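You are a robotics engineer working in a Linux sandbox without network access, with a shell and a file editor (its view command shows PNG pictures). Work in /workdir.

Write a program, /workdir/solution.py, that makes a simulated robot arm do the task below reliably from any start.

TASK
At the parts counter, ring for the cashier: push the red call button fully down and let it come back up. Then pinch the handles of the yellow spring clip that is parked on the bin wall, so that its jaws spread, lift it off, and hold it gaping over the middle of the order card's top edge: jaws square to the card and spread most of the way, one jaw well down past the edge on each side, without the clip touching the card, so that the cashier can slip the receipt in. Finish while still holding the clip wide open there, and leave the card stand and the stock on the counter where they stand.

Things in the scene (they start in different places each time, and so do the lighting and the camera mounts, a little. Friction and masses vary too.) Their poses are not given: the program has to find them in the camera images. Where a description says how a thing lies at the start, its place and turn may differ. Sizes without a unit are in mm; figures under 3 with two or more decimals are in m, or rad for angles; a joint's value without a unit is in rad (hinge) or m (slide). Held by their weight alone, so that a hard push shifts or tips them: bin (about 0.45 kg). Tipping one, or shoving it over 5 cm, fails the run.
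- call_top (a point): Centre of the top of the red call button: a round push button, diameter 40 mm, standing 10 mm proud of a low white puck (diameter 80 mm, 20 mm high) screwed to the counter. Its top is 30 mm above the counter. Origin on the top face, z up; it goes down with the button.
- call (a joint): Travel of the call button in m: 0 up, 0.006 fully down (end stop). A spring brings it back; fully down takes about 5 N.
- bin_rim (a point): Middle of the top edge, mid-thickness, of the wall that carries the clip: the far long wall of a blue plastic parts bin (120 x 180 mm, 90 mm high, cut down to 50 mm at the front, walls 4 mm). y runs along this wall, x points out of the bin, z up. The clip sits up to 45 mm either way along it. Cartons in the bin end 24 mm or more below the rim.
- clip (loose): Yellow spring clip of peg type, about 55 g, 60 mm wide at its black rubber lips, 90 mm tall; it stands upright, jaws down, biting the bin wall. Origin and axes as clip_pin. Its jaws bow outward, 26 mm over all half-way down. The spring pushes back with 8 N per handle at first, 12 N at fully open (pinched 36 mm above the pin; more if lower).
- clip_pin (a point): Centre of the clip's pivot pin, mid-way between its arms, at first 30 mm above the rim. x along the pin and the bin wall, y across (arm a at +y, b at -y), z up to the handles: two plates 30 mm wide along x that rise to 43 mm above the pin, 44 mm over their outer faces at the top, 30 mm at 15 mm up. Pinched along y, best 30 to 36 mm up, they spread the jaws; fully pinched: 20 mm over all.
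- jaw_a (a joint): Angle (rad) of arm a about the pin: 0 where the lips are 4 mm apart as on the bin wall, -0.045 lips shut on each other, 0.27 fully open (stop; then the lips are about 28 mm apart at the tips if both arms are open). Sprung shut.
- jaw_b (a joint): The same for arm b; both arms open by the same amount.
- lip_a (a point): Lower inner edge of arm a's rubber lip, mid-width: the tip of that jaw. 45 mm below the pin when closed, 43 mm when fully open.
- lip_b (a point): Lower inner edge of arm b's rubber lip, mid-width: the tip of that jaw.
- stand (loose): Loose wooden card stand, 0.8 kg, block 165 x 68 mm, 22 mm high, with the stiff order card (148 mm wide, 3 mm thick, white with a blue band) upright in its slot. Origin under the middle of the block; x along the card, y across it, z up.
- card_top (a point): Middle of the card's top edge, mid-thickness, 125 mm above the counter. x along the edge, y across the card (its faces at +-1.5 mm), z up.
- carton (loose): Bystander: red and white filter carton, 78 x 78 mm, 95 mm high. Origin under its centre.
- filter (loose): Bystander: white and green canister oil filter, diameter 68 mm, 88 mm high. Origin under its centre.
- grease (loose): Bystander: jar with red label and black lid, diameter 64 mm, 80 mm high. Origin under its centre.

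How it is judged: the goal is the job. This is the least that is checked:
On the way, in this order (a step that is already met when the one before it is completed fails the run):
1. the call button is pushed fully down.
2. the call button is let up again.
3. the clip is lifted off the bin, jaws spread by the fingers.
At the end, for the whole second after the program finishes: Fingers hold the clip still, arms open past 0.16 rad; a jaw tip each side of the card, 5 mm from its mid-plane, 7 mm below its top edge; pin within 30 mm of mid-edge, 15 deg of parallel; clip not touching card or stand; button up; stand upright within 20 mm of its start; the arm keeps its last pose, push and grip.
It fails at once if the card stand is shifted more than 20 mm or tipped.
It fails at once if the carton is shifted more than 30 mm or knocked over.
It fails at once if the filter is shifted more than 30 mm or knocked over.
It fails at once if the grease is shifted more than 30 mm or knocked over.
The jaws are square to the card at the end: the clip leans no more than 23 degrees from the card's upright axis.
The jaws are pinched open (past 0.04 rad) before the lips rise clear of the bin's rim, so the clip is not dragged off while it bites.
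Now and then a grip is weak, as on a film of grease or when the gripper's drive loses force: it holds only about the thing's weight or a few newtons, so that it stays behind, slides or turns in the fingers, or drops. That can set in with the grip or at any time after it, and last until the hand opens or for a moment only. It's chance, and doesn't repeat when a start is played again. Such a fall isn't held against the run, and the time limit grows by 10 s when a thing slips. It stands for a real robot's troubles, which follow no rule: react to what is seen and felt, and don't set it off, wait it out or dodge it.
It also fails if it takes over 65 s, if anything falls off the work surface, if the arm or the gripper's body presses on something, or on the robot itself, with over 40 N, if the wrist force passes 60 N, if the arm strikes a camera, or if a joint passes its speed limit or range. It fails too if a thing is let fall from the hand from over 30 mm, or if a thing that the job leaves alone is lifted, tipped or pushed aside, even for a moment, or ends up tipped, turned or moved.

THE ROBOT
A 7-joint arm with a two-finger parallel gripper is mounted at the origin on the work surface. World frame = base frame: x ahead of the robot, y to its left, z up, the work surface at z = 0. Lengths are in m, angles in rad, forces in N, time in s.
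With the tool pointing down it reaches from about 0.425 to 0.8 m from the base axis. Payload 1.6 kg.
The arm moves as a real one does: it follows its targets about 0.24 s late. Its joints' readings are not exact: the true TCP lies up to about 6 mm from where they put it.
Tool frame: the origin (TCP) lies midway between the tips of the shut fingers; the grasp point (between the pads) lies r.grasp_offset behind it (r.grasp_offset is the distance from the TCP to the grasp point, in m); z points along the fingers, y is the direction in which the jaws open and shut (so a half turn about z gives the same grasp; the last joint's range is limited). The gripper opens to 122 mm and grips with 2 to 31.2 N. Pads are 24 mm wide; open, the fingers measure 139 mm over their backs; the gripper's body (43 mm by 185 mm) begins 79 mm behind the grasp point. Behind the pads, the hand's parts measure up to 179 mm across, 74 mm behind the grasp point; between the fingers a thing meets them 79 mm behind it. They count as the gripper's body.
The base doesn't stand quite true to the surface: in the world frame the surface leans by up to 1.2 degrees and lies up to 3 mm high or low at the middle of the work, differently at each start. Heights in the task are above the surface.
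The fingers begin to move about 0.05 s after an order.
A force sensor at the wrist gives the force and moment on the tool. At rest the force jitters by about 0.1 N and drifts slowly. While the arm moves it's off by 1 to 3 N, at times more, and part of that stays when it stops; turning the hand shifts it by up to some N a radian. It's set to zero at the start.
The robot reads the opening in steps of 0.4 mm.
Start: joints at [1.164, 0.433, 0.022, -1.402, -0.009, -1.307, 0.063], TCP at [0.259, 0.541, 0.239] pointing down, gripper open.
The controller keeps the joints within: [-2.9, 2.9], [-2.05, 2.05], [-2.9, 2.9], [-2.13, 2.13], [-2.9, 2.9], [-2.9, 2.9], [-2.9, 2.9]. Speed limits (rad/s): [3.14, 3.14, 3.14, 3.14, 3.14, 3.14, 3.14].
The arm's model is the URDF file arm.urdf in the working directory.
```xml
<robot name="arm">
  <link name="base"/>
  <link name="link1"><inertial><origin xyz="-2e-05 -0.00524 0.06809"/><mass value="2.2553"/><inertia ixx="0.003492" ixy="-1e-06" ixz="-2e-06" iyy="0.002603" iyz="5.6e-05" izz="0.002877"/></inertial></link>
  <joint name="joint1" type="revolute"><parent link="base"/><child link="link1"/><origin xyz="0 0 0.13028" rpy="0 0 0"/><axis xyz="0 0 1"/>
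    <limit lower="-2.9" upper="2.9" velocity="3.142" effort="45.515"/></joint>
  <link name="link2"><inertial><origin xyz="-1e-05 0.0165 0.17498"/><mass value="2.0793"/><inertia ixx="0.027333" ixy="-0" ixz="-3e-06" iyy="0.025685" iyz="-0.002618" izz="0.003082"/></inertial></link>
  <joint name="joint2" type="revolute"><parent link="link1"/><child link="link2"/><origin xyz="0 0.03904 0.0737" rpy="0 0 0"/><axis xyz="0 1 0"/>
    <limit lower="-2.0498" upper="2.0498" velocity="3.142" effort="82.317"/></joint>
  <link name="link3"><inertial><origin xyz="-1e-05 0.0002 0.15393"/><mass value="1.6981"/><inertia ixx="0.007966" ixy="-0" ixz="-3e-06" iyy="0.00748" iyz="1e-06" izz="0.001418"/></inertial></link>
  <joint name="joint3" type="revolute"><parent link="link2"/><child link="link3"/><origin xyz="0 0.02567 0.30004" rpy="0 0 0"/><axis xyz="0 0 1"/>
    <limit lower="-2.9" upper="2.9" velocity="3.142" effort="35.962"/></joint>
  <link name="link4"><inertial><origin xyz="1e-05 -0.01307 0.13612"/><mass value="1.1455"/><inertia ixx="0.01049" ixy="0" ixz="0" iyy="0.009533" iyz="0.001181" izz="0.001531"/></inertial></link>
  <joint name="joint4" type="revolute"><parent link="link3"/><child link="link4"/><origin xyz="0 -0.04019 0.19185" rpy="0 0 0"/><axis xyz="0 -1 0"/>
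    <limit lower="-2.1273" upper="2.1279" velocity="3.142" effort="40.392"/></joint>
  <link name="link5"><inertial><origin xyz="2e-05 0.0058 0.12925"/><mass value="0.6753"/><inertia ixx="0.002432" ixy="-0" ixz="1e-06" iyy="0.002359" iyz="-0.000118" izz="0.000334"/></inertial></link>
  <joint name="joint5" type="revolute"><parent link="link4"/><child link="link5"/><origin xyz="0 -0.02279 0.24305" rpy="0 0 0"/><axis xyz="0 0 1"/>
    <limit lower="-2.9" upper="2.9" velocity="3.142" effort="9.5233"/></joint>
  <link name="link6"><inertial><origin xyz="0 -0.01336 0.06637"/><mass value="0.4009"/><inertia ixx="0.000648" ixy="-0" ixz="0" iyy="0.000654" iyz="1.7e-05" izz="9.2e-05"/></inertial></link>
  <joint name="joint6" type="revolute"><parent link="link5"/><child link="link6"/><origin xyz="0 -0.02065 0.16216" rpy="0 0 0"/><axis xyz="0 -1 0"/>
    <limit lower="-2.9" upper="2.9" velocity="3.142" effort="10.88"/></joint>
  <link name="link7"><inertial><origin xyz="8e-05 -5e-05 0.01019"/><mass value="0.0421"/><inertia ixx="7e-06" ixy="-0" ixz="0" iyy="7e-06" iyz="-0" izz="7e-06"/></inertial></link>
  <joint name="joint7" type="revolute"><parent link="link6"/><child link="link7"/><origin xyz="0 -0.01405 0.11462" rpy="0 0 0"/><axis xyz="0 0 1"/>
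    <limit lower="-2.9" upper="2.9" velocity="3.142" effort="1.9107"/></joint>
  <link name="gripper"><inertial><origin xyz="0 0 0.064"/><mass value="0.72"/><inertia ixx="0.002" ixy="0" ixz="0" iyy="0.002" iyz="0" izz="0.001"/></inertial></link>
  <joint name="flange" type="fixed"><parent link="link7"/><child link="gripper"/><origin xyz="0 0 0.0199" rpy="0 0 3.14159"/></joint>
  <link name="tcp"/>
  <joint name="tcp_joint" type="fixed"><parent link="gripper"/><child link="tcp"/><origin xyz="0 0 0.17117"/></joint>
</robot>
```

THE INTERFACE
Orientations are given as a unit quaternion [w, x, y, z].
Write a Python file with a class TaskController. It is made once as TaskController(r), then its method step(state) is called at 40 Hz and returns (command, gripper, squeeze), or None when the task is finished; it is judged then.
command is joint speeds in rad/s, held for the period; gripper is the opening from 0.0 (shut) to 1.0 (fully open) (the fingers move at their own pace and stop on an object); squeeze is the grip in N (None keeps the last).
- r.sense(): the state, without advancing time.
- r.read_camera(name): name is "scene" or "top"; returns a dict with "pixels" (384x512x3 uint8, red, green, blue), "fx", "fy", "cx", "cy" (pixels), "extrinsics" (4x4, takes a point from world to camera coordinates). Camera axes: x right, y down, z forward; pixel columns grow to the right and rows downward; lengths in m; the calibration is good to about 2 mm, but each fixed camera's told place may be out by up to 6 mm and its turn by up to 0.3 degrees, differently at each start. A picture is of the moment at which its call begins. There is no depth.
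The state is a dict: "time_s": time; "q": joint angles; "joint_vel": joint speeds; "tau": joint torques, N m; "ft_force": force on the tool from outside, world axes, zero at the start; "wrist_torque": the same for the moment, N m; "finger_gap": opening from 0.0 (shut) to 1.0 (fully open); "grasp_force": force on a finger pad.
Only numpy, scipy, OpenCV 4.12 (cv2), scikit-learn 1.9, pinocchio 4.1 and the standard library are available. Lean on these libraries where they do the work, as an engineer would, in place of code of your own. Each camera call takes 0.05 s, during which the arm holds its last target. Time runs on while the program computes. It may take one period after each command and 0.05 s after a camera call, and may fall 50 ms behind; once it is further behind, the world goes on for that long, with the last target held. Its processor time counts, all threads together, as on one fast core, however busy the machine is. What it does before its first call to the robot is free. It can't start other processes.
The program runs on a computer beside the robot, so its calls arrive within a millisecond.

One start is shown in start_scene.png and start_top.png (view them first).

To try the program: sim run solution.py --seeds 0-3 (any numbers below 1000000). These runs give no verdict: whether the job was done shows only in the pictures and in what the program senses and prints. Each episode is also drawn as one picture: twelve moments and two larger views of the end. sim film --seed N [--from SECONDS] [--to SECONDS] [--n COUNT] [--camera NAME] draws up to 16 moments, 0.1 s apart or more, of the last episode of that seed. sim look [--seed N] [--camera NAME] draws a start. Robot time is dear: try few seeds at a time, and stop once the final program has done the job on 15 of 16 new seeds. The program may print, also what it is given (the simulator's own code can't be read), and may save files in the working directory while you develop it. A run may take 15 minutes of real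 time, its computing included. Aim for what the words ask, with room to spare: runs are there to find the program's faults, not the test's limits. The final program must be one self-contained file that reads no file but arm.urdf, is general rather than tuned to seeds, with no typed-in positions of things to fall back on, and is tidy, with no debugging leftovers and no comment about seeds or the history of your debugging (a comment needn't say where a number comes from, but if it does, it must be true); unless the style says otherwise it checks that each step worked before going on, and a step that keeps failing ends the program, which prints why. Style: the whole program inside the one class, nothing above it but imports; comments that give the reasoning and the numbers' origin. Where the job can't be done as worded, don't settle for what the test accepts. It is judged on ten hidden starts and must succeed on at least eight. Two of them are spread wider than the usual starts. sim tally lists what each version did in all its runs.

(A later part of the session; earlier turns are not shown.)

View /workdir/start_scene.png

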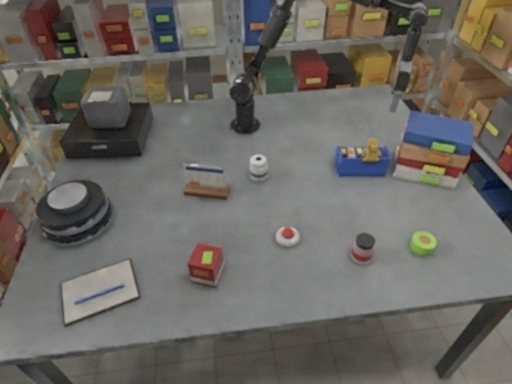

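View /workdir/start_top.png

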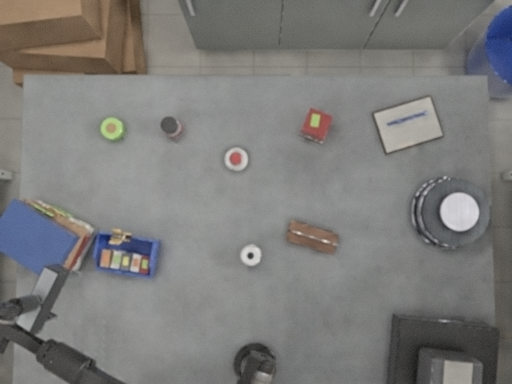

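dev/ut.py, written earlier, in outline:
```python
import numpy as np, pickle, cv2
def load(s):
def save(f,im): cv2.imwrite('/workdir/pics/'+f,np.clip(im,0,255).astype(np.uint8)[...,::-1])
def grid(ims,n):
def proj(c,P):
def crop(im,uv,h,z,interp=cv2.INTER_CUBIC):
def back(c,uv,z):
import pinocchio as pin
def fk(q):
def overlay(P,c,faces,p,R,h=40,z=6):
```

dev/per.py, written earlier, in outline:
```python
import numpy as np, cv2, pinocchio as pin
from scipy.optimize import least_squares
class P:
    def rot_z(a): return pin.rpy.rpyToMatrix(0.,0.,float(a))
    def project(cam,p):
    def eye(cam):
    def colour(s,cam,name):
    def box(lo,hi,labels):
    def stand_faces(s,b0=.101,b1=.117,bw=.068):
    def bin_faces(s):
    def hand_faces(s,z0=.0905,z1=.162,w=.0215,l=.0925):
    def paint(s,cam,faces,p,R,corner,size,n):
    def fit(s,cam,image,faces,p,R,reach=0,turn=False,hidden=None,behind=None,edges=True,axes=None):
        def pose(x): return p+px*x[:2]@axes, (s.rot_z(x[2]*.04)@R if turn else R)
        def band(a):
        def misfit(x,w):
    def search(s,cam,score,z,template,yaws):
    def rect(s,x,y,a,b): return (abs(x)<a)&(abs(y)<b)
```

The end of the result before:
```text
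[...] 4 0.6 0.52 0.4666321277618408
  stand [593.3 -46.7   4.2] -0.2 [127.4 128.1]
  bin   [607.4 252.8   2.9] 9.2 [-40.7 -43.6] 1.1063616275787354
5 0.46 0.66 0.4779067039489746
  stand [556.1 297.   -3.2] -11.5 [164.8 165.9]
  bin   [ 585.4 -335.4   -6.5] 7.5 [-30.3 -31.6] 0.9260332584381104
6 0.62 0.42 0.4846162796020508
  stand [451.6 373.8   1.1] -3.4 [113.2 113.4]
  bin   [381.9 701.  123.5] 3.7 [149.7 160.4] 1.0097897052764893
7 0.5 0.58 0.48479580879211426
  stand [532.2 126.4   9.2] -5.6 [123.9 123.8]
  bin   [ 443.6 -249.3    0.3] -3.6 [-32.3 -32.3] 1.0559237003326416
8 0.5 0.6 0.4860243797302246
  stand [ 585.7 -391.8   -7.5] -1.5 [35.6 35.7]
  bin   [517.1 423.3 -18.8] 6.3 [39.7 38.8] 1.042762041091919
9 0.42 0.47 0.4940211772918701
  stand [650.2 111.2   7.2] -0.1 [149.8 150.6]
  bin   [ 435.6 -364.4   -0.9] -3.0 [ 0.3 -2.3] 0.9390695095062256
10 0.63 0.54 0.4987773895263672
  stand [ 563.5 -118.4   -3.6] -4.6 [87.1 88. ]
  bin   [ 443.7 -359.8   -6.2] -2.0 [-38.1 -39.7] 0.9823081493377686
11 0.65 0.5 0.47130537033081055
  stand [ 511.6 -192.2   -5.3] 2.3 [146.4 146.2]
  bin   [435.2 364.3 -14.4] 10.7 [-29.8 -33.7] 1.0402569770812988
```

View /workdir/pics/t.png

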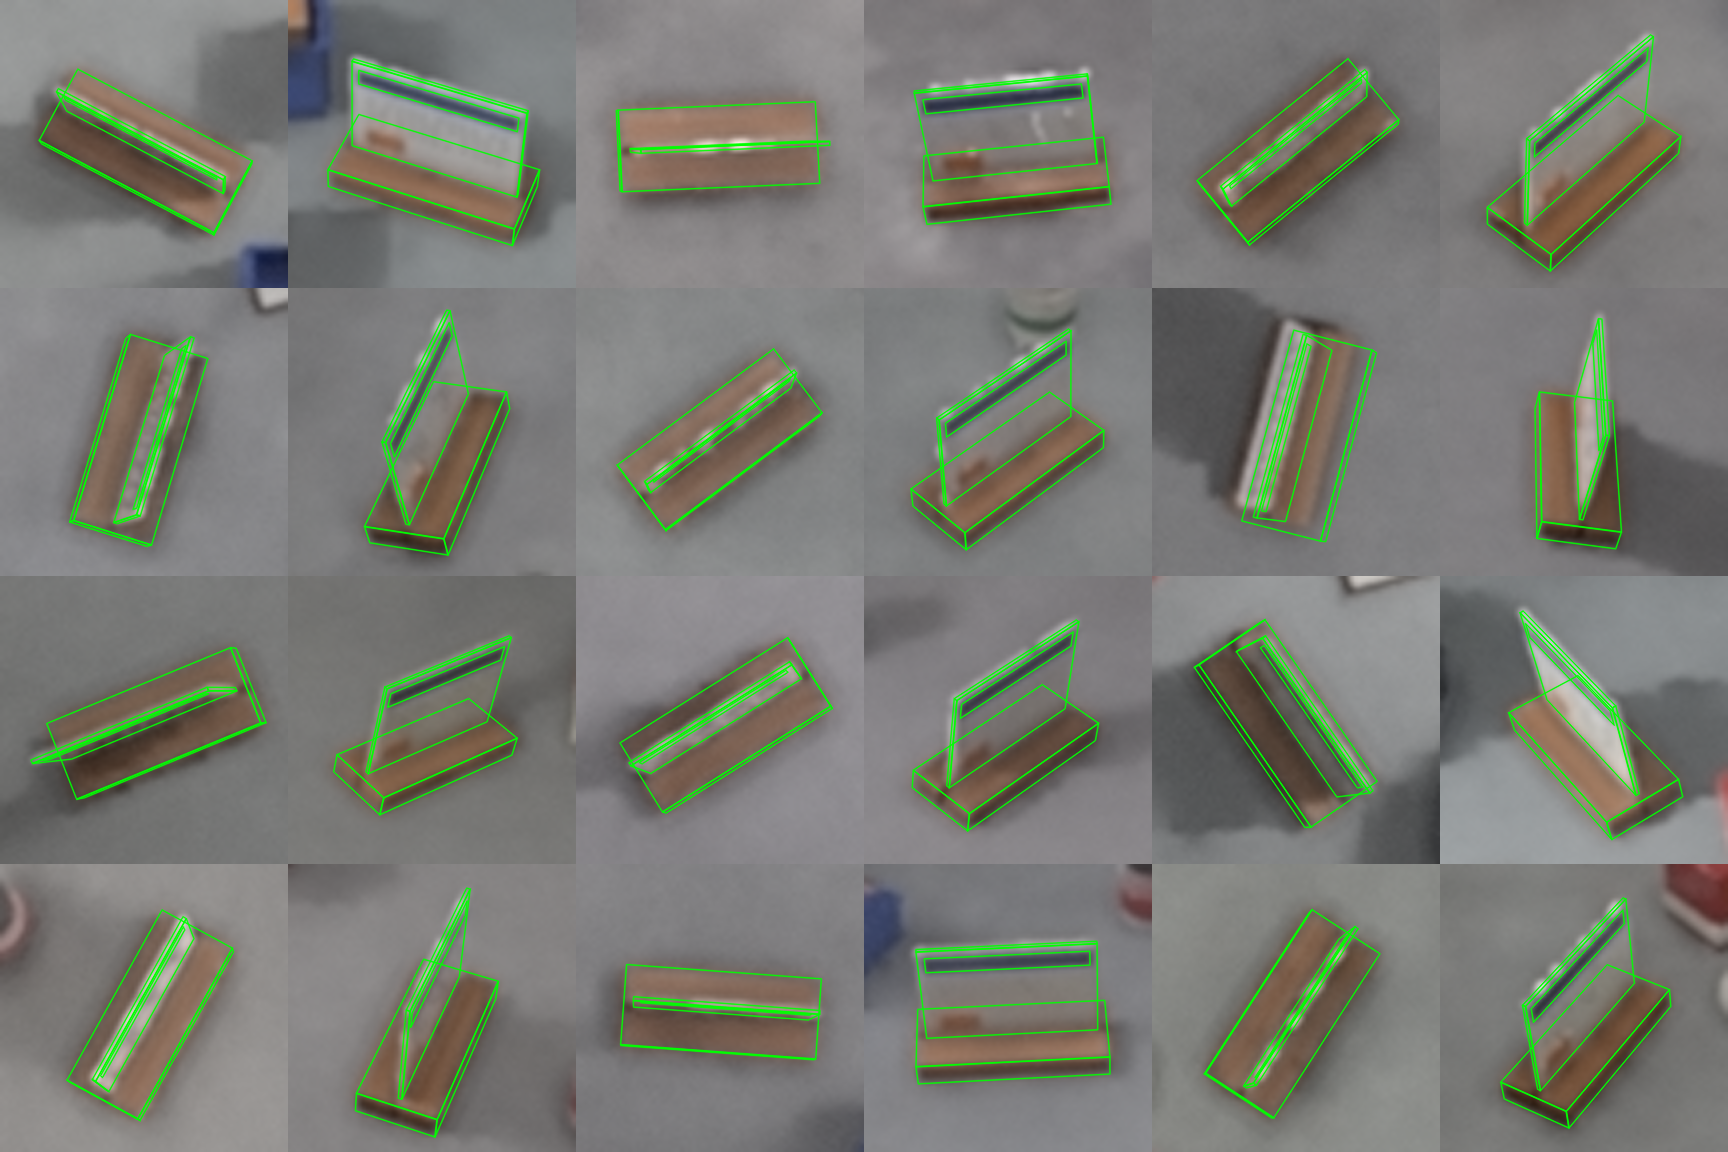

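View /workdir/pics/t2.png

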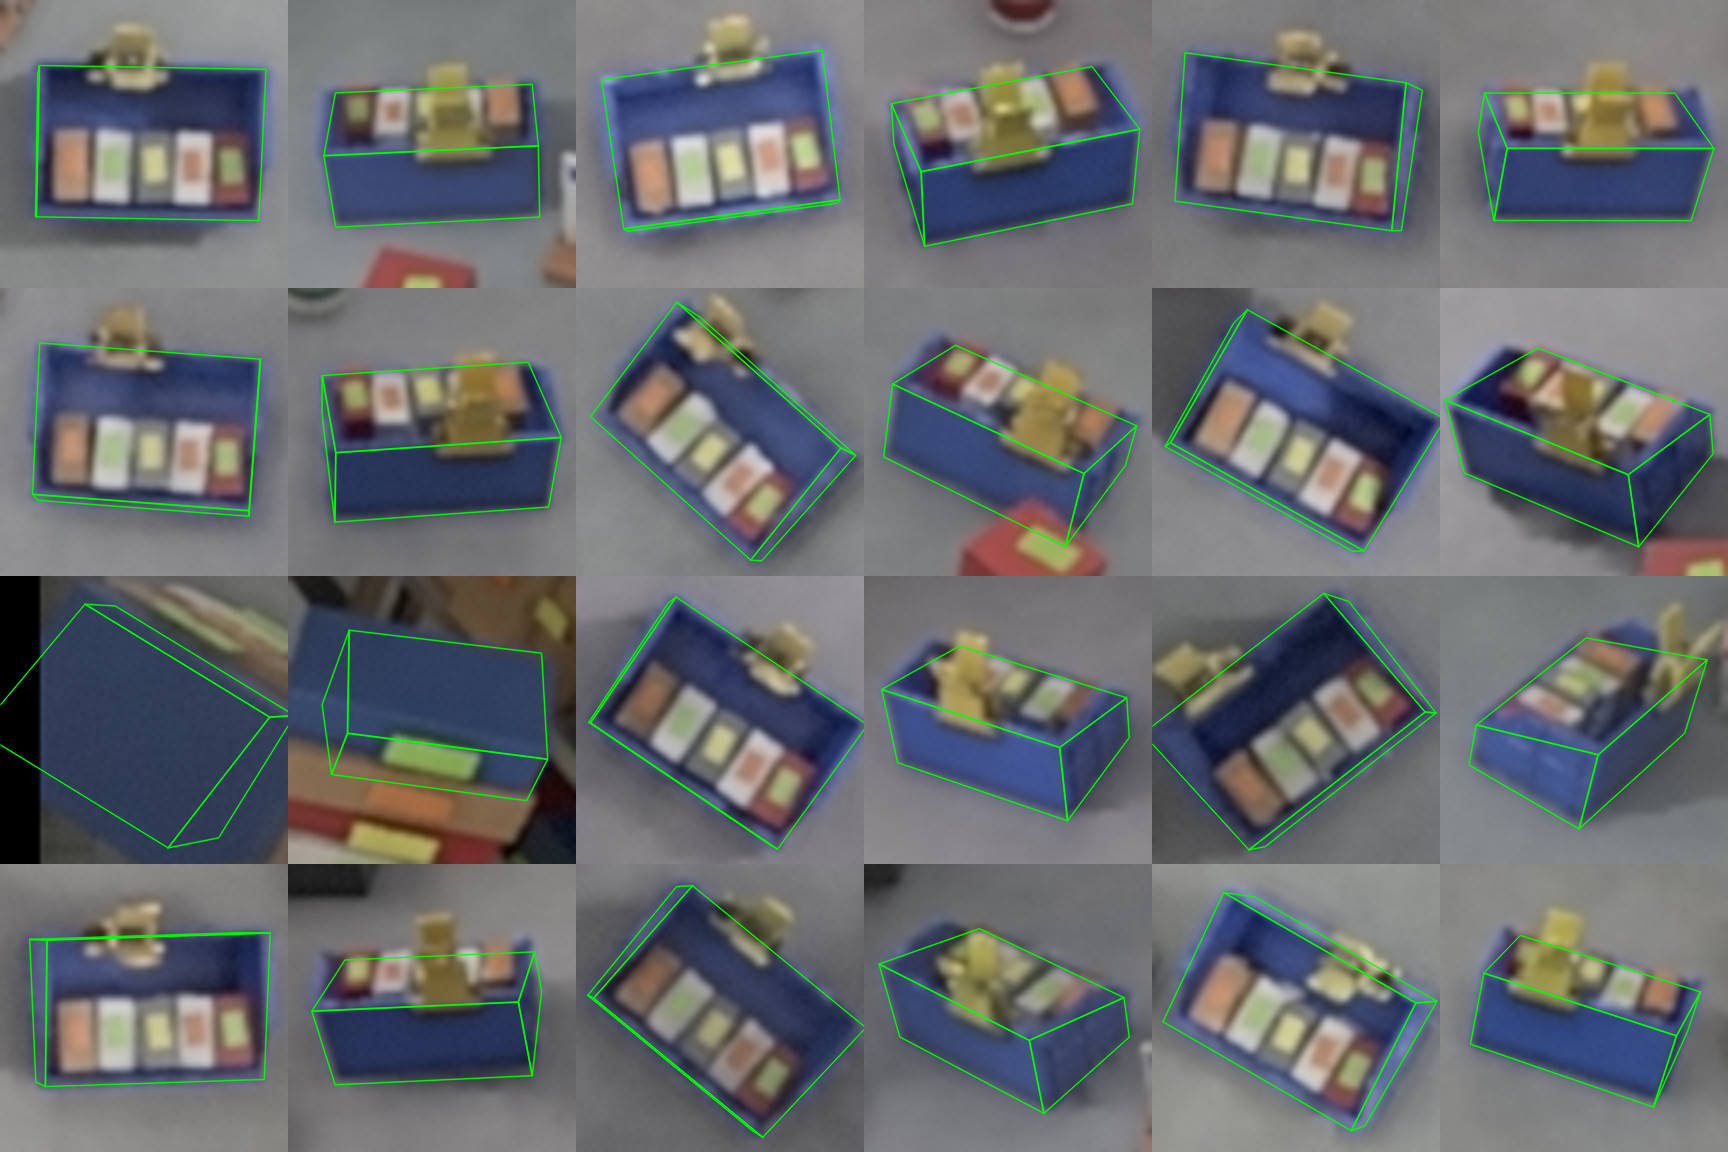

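```bash
cd /workdir/dev; cat > t2.py <<'E'
from ut import *; from per import P; import time
np.set_printoptions(precision=1,suppress=True,linewidth=150)
cv2.setNumThreads(1)
p=P();p.model=M;p.data=M.createData()
sh,log=pickle.load(open('../data/explore.pkl','rb'))
for s in sh:
    for n in('top','scene'): s[n]['image']=s[n]['pixels'].astype(np.float32)
ims=[];fits=[]
for s in sh[1:]:
    x0,R=fk(s['st']['q']);o=[]
    for n in('top','scene'):
        c=s[n];t=time.time();hid=p.arm_mask(c,s['st']['q']);bg=sh[0][n]['image']
        F=p.hand_faces()
        x,_=p.fit(c,c['image'],F,x0,R,6,hidden=hid,behind=bg);fits.append((c,x,R,hid,bg))
        o+=[*(proj(c,x)-proj(c,x0)),*(p.dbg[-1]*10),p.dbg[-3],time.time()-t]
        c2=dict(c,image=c['image']*(1-.5*hid[...,None]*np.array([0,1,1])))
        ims.append(overlay(p,c2,F,x,R,42,4))
    print(np.array(o))
save('t.png',grid(ims[::4]+ims[1::4],5))
for key,vals in dict(z1=[.155,.158,.161,.164,.167,.171],z0=[.085,.088,.0905,.093,.096],w=[.0195,.0205,.0215,.0225],l=[.0905,.0915,.0925,.0935]).items():
    for v in vals:
        cs=[]
        for c,x,R,hid,bg in fits[::4]+fits[1::4]:
            p.fit(c,c['image'],p.hand_faces(**{key:v}),x,R,0,hidden=hid,behind=bg);cs.append(p.dbg[-2])
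        print(key,v,round(sum(cs[:7])),round(sum(cs[7:])))
E
OMP_NUM_THREADS=1 python t2.py
```

View /workdir/pics/t.png

```text
[-6.4  1.   0.1  0.1  4.   0.1  0.8 -0.2  0.1  0.1  3.   0.1]
[-6.5  1.3  0.1  0.1  4.   0.1  0.8 -0.2  0.1  0.1  3.   0.1]
[-5.2  1.5  0.1  0.2  3.   0.1  1.1 -0.4  0.1  0.1  3.   0.1]
[-5.3  1.5  0.1  0.2  5.   0.1  1.1 -0.3  0.1  0.1  4.   0.1]
[-6.2  1.7  0.2  0.1  2.   0.1  1.4  0.   0.1  0.1  3.   0.1]
[-6.2  1.7  0.1  0.1  9.   0.2  1.4  0.   0.1  0.1  2.   0.1]
[-6.1  0.1  0.1  0.1  3.   0.1  0.7  0.3  0.1  0.   5.   0.1]
[-6.1  0.1  0.1  0.1  2.   0.1  0.8  0.3  0.1  0.   6.   0.1]
[-4.5 -0.7  0.1  0.1  9.   0.1  0.3  0.8  0.1  0.1  3.   0.1]
[-4.5  1.8  0.1  0.1  9.   0.1  0.3  0.8  0.   0.1  2.   0.1]
[-1.5 -0.4  0.1  0.2  2.   0.1  0.3  1.1  0.1  0.   9.   0.2]
[-1.4 -0.4  0.1  0.2  2.   0.1  0.2  1.1  0.1  0.   5.   0.1]
[-4.2  3.1  0.1  0.1  3.   0.1  0.9  0.9  0.2  0.1  9.   0.2]
[-4.3  3.1  0.1  0.1  3.   0.1  1.   0.3  0.2  0.1  3.   0.1]
z1 0.155 5420 11426
z1 0.158 5069 10424
z1 0.161 4973 9825
z1 0.164 5047 10163
z1 0.167 5316 11024
z1 0.171 5594 13958
z0 0.085 5312 11178
z0 0.088 5085 10276
z0 0.0905 4965 9902
z0 0.093 4994 10056
z0 0.096 5188 10831
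w 0.0195 4552 10437
w 0.0205 4678 10035
w 0.0215 4965 9902
w 0.0225 5186 9980
l 0.0905 4793 9476
l 0.0915 4889 9592
l 0.0925 4965 9902
l 0.0935 5072 10211
```

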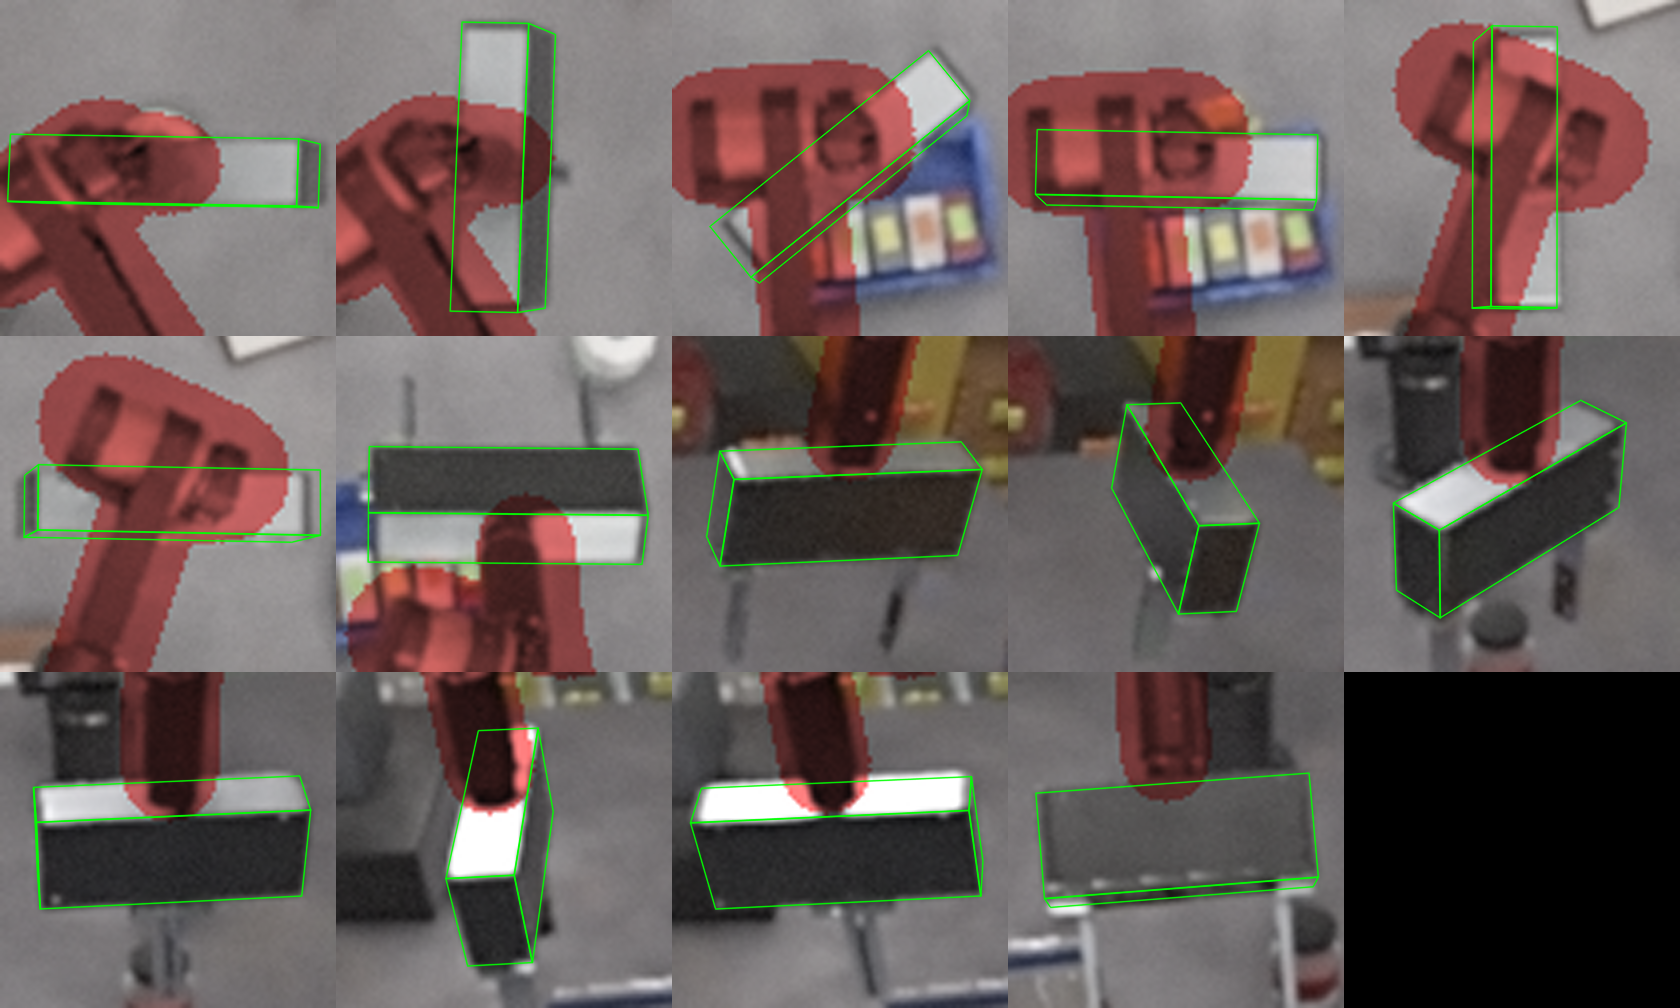

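```bash
cd /workdir/dev; cat >> per.py <<'E'
    def hand_faces(s,z0=.0905,z1=.1615,w=.0215,l=.0925,b=.003):
        f=s.box((-w,-l,-z1+b),(w,l,-z0),(1,1,2,2,3,3))
        outer=f[4][0];inner=outer*[1-b/w,1-b/l,1]-[0,0,b]
        f=f[:4]+[f[5],(inner,3)]
        return f+[(np.array([outer[i-1],outer[i],inner[i],inner[i-1]]),4+i) for i in range(4)]
    def arm_mask(s,cam,q,shift=0):
        pin.forwardKinematics(s.model,s.data,q);X=s.data.oMi
        j5,j6,j7=X[5],X[6],X[7]
        parts=[(j7.act(np.array([0,0,.03])),j7.act(np.array([0,0,-.135])),.022),
               (j6.act(np.array([0,-.02,0])),j6.act(np.array([0,.09,0])),.027),
               (j6.act(np.array([0,.028,0])),j5.translation,.017)]
        m=np.zeros(cam['image'].shape[:2],np.uint8)
        t=np.linspace(0,2*np.pi,12)
        for a,b,r in parts:
            ring=r*np.c_[np.cos(t),np.sin(t)]@np.linalg.svd([b-a])[2][1:]
            uv=s.project(cam,np.vstack([a+ring,b+ring])+shift)
            cv2.fillConvexPoly(m,cv2.convexHull(uv.round().astype(np.int32)),1)
        return cv2.dilate(m,np.ones((5,5),np.uint8))
E
cat > t2.py <<'E'
from ut import *; from per import P; import time
from scipy.optimize import least_squares
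np.set_printoptions(precision=2,suppress=True,linewidth=150)
cv2.setNumThreads(1)
p=P();p.model=M;p.data=M.createData()
sh,log=pickle.load(open('../data/explore.pkl','rb'))
for s in sh:
    for n in('top','scene'): s[n]['image']=s[n]['pixels'].astype(np.float32)
ims=[];fits=[];obs=[]
for s in sh[1:]:
    x0,R=fk(s['st']['q']);o=[]
    for n in('top','scene'):
        c=s[n];t=time.time();bg=sh[0][n]['image']
        F=p.hand_faces();x=x0
        for reach in (7.5,1.5):
            hid=p.arm_mask(c,s['st']['q'],x-x0)
            x,_=p.fit(c,c['image'],F,x,R,reach,hidden=hid,behind=bg)
        fits.append((c,x,R,hid,bg))
        obs.append((n,s['st']['q'],proj(c,x-R[:,2]*.135)))
        o+=[*(proj(c,x)-proj(c,x0)),*(p.dbg[-1]*10),p.dbg[-3],time.time()-t]
        c2=dict(c,image=c['image']*(1-.5*hid[...,None]*np.array([0,1,1])))
        ims.append(overlay(p,c2,F,x,R,42,4))
    print(np.array(o))
save('t.png',grid(ims[::4]+ims[1::4],5))
sig=np.r_[[.003]*3,[.0035]*3,[.003]*3,[.0035]*3,[.003]*7]
def res(z):
    v=z*sig;r=[]
    for n,q,uv in obs:
        k=6*(n=='scene');E=sh[0][n]['extrinsics'].copy();D=np.eye(4);D[:3,:3]=pin.exp3(v[k:k+3]);D[:3,3]=v[k+3:k+6]
        x,R=fk(q+v[12:]);r+=list((proj(dict(sh[0][n],extrinsics=D@E),x-R[:,2]*.135)-uv)/.3)
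    return np.r_[r,z]
z=least_squares(res,np.zeros(19),loss='soft_l1');print(z.x);print(z.fun[:-19].reshape(-1,4)*.3)
for key,vals in dict(b=[.001,.002,.003,.004,.005],z1=[.158,.160,.162,.164,.167],z0=[.088,.0905,.093,.096],w=[.0195,.0205,.0215,.0225],l=[.0905,.0915,.0925,.0935]).items():
    for v in vals:
        cs=[]
        for c,x,R,hid,bg in fits[::4]+fits[1::4]:
            p.fit(c,c['image'],p.hand_faces(**{key:v}),x,R,0,hidden=hid,behind=bg);cs.append(p.dbg[-2])
        print(key,v,round(sum(cs[:7])),round(sum(cs[7:])))
E
OMP_NUM_THREADS=1 python t2.py
```

View /workdir/pics/t.png

```text
[-4.97  0.8   0.07  0.1   1.    0.33  1.01 -0.98  0.16  0.08  1.    0.34]
[-5.03  0.74  0.07  0.09  1.    0.3   0.73 -0.67  0.16  0.09  6.    0.42]
[-5.18  1.48  0.08  0.07  1.    0.36  1.2  -1.31  0.1   0.1   0.    0.28]
[-5.21  1.49  0.08  0.07  5.    0.42  1.14  0.19  0.13  0.13  0.    0.3 ]
[-4.82  0.3   0.07  0.08  2.    0.41  0.36 -0.1   0.12  0.08  2.    0.38]
[-4.85  0.28  0.07  0.08  4.    0.43  0.61 -0.25  0.11  0.08  0.    0.4 ]
[-4.49 -0.22  0.07  0.06  1.    0.28  0.73 -0.46  0.1   0.05  0.    0.32]
[-4.51 -0.2   0.07  0.07  0.    0.26  0.76 -0.44  0.11  0.05  0.    0.32]
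[-2.97  0.47  0.07  0.05  1.    0.28  0.13 -0.18  0.07  0.08  0.    0.25]
[-3.14  0.56  0.08  0.05  0.    0.32  0.15 -0.11  0.06  0.07  0.    0.26]
[-3.67  0.57  0.06  0.12  4.    0.35  0.41  0.13  0.16  0.04  0.    0.33]
[-3.64  0.56  0.06  0.12  9.    0.4   0.32  0.15  0.17  0.04  0.    0.32]
[-4.35  3.3   0.08  0.07  2.    0.31  0.94  1.    0.19  0.12  7.    0.46]
[-4.48  3.21  0.08  0.07  1.    0.31  0.94  0.27  0.18  0.12  2.    0.33]
[-0.31 -0.72  0.08 -2.48  0.36 -2.    0.2   0.49 -0.64 -0.06  0.31 -0.85  0.26 -0.19  0.7   0.65 -0.72 -0.29  0.  ]
[[-0.24  0.2  -0.04  0.31]
 [-0.17  0.25  0.26 -0.02]
 [-0.01 -0.56 -0.24  0.67]
 [ 0.02 -0.58 -0.18 -0.95]
 [ 0.51  0.26  0.43 -0.17]
 [ 0.55  0.28  0.15 -0.  ]
 [ 0.15  0.83  0.02  0.22]
 [ 0.17  0.8  -0.01  0.21]
 [-0.77  0.02  0.13  0.24]
 [-0.59 -0.08  0.11  0.17]
 [ 0.   -0.09 -0.17 -0.09]
 [-0.02 -0.08 -0.07 -0.11]
 [ 0.02 -3.09 -0.12 -1.13]
 [ 0.16 -3.   -0.13 -0.4 ]]
b 0.001 4598 8994
b 0.002 4309 9109
b 0.003 4264 9324
b 0.004 4270 9576
b 0.005 4429 9855
z1 0.158 4129 10042
z1 0.16 4268 9717
z1 0.162 4210 9172
z1 0.164 4262 8798
z1 0.167 4435 9102
z0 0.088 4220 8851
z0 0.0905 4264 9324
z0 0.093 4247 10111
z0 0.096 4207 10801
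w 0.0195 4412 9882
w 0.0205 4340 9574
w 0.0215 4264 9324
w 0.0225 4263 9184
l 0.0905 3900 9069
l 0.0915 3938 9181
l 0.0925 4264 9324
l 0.0935 4609 9541
```

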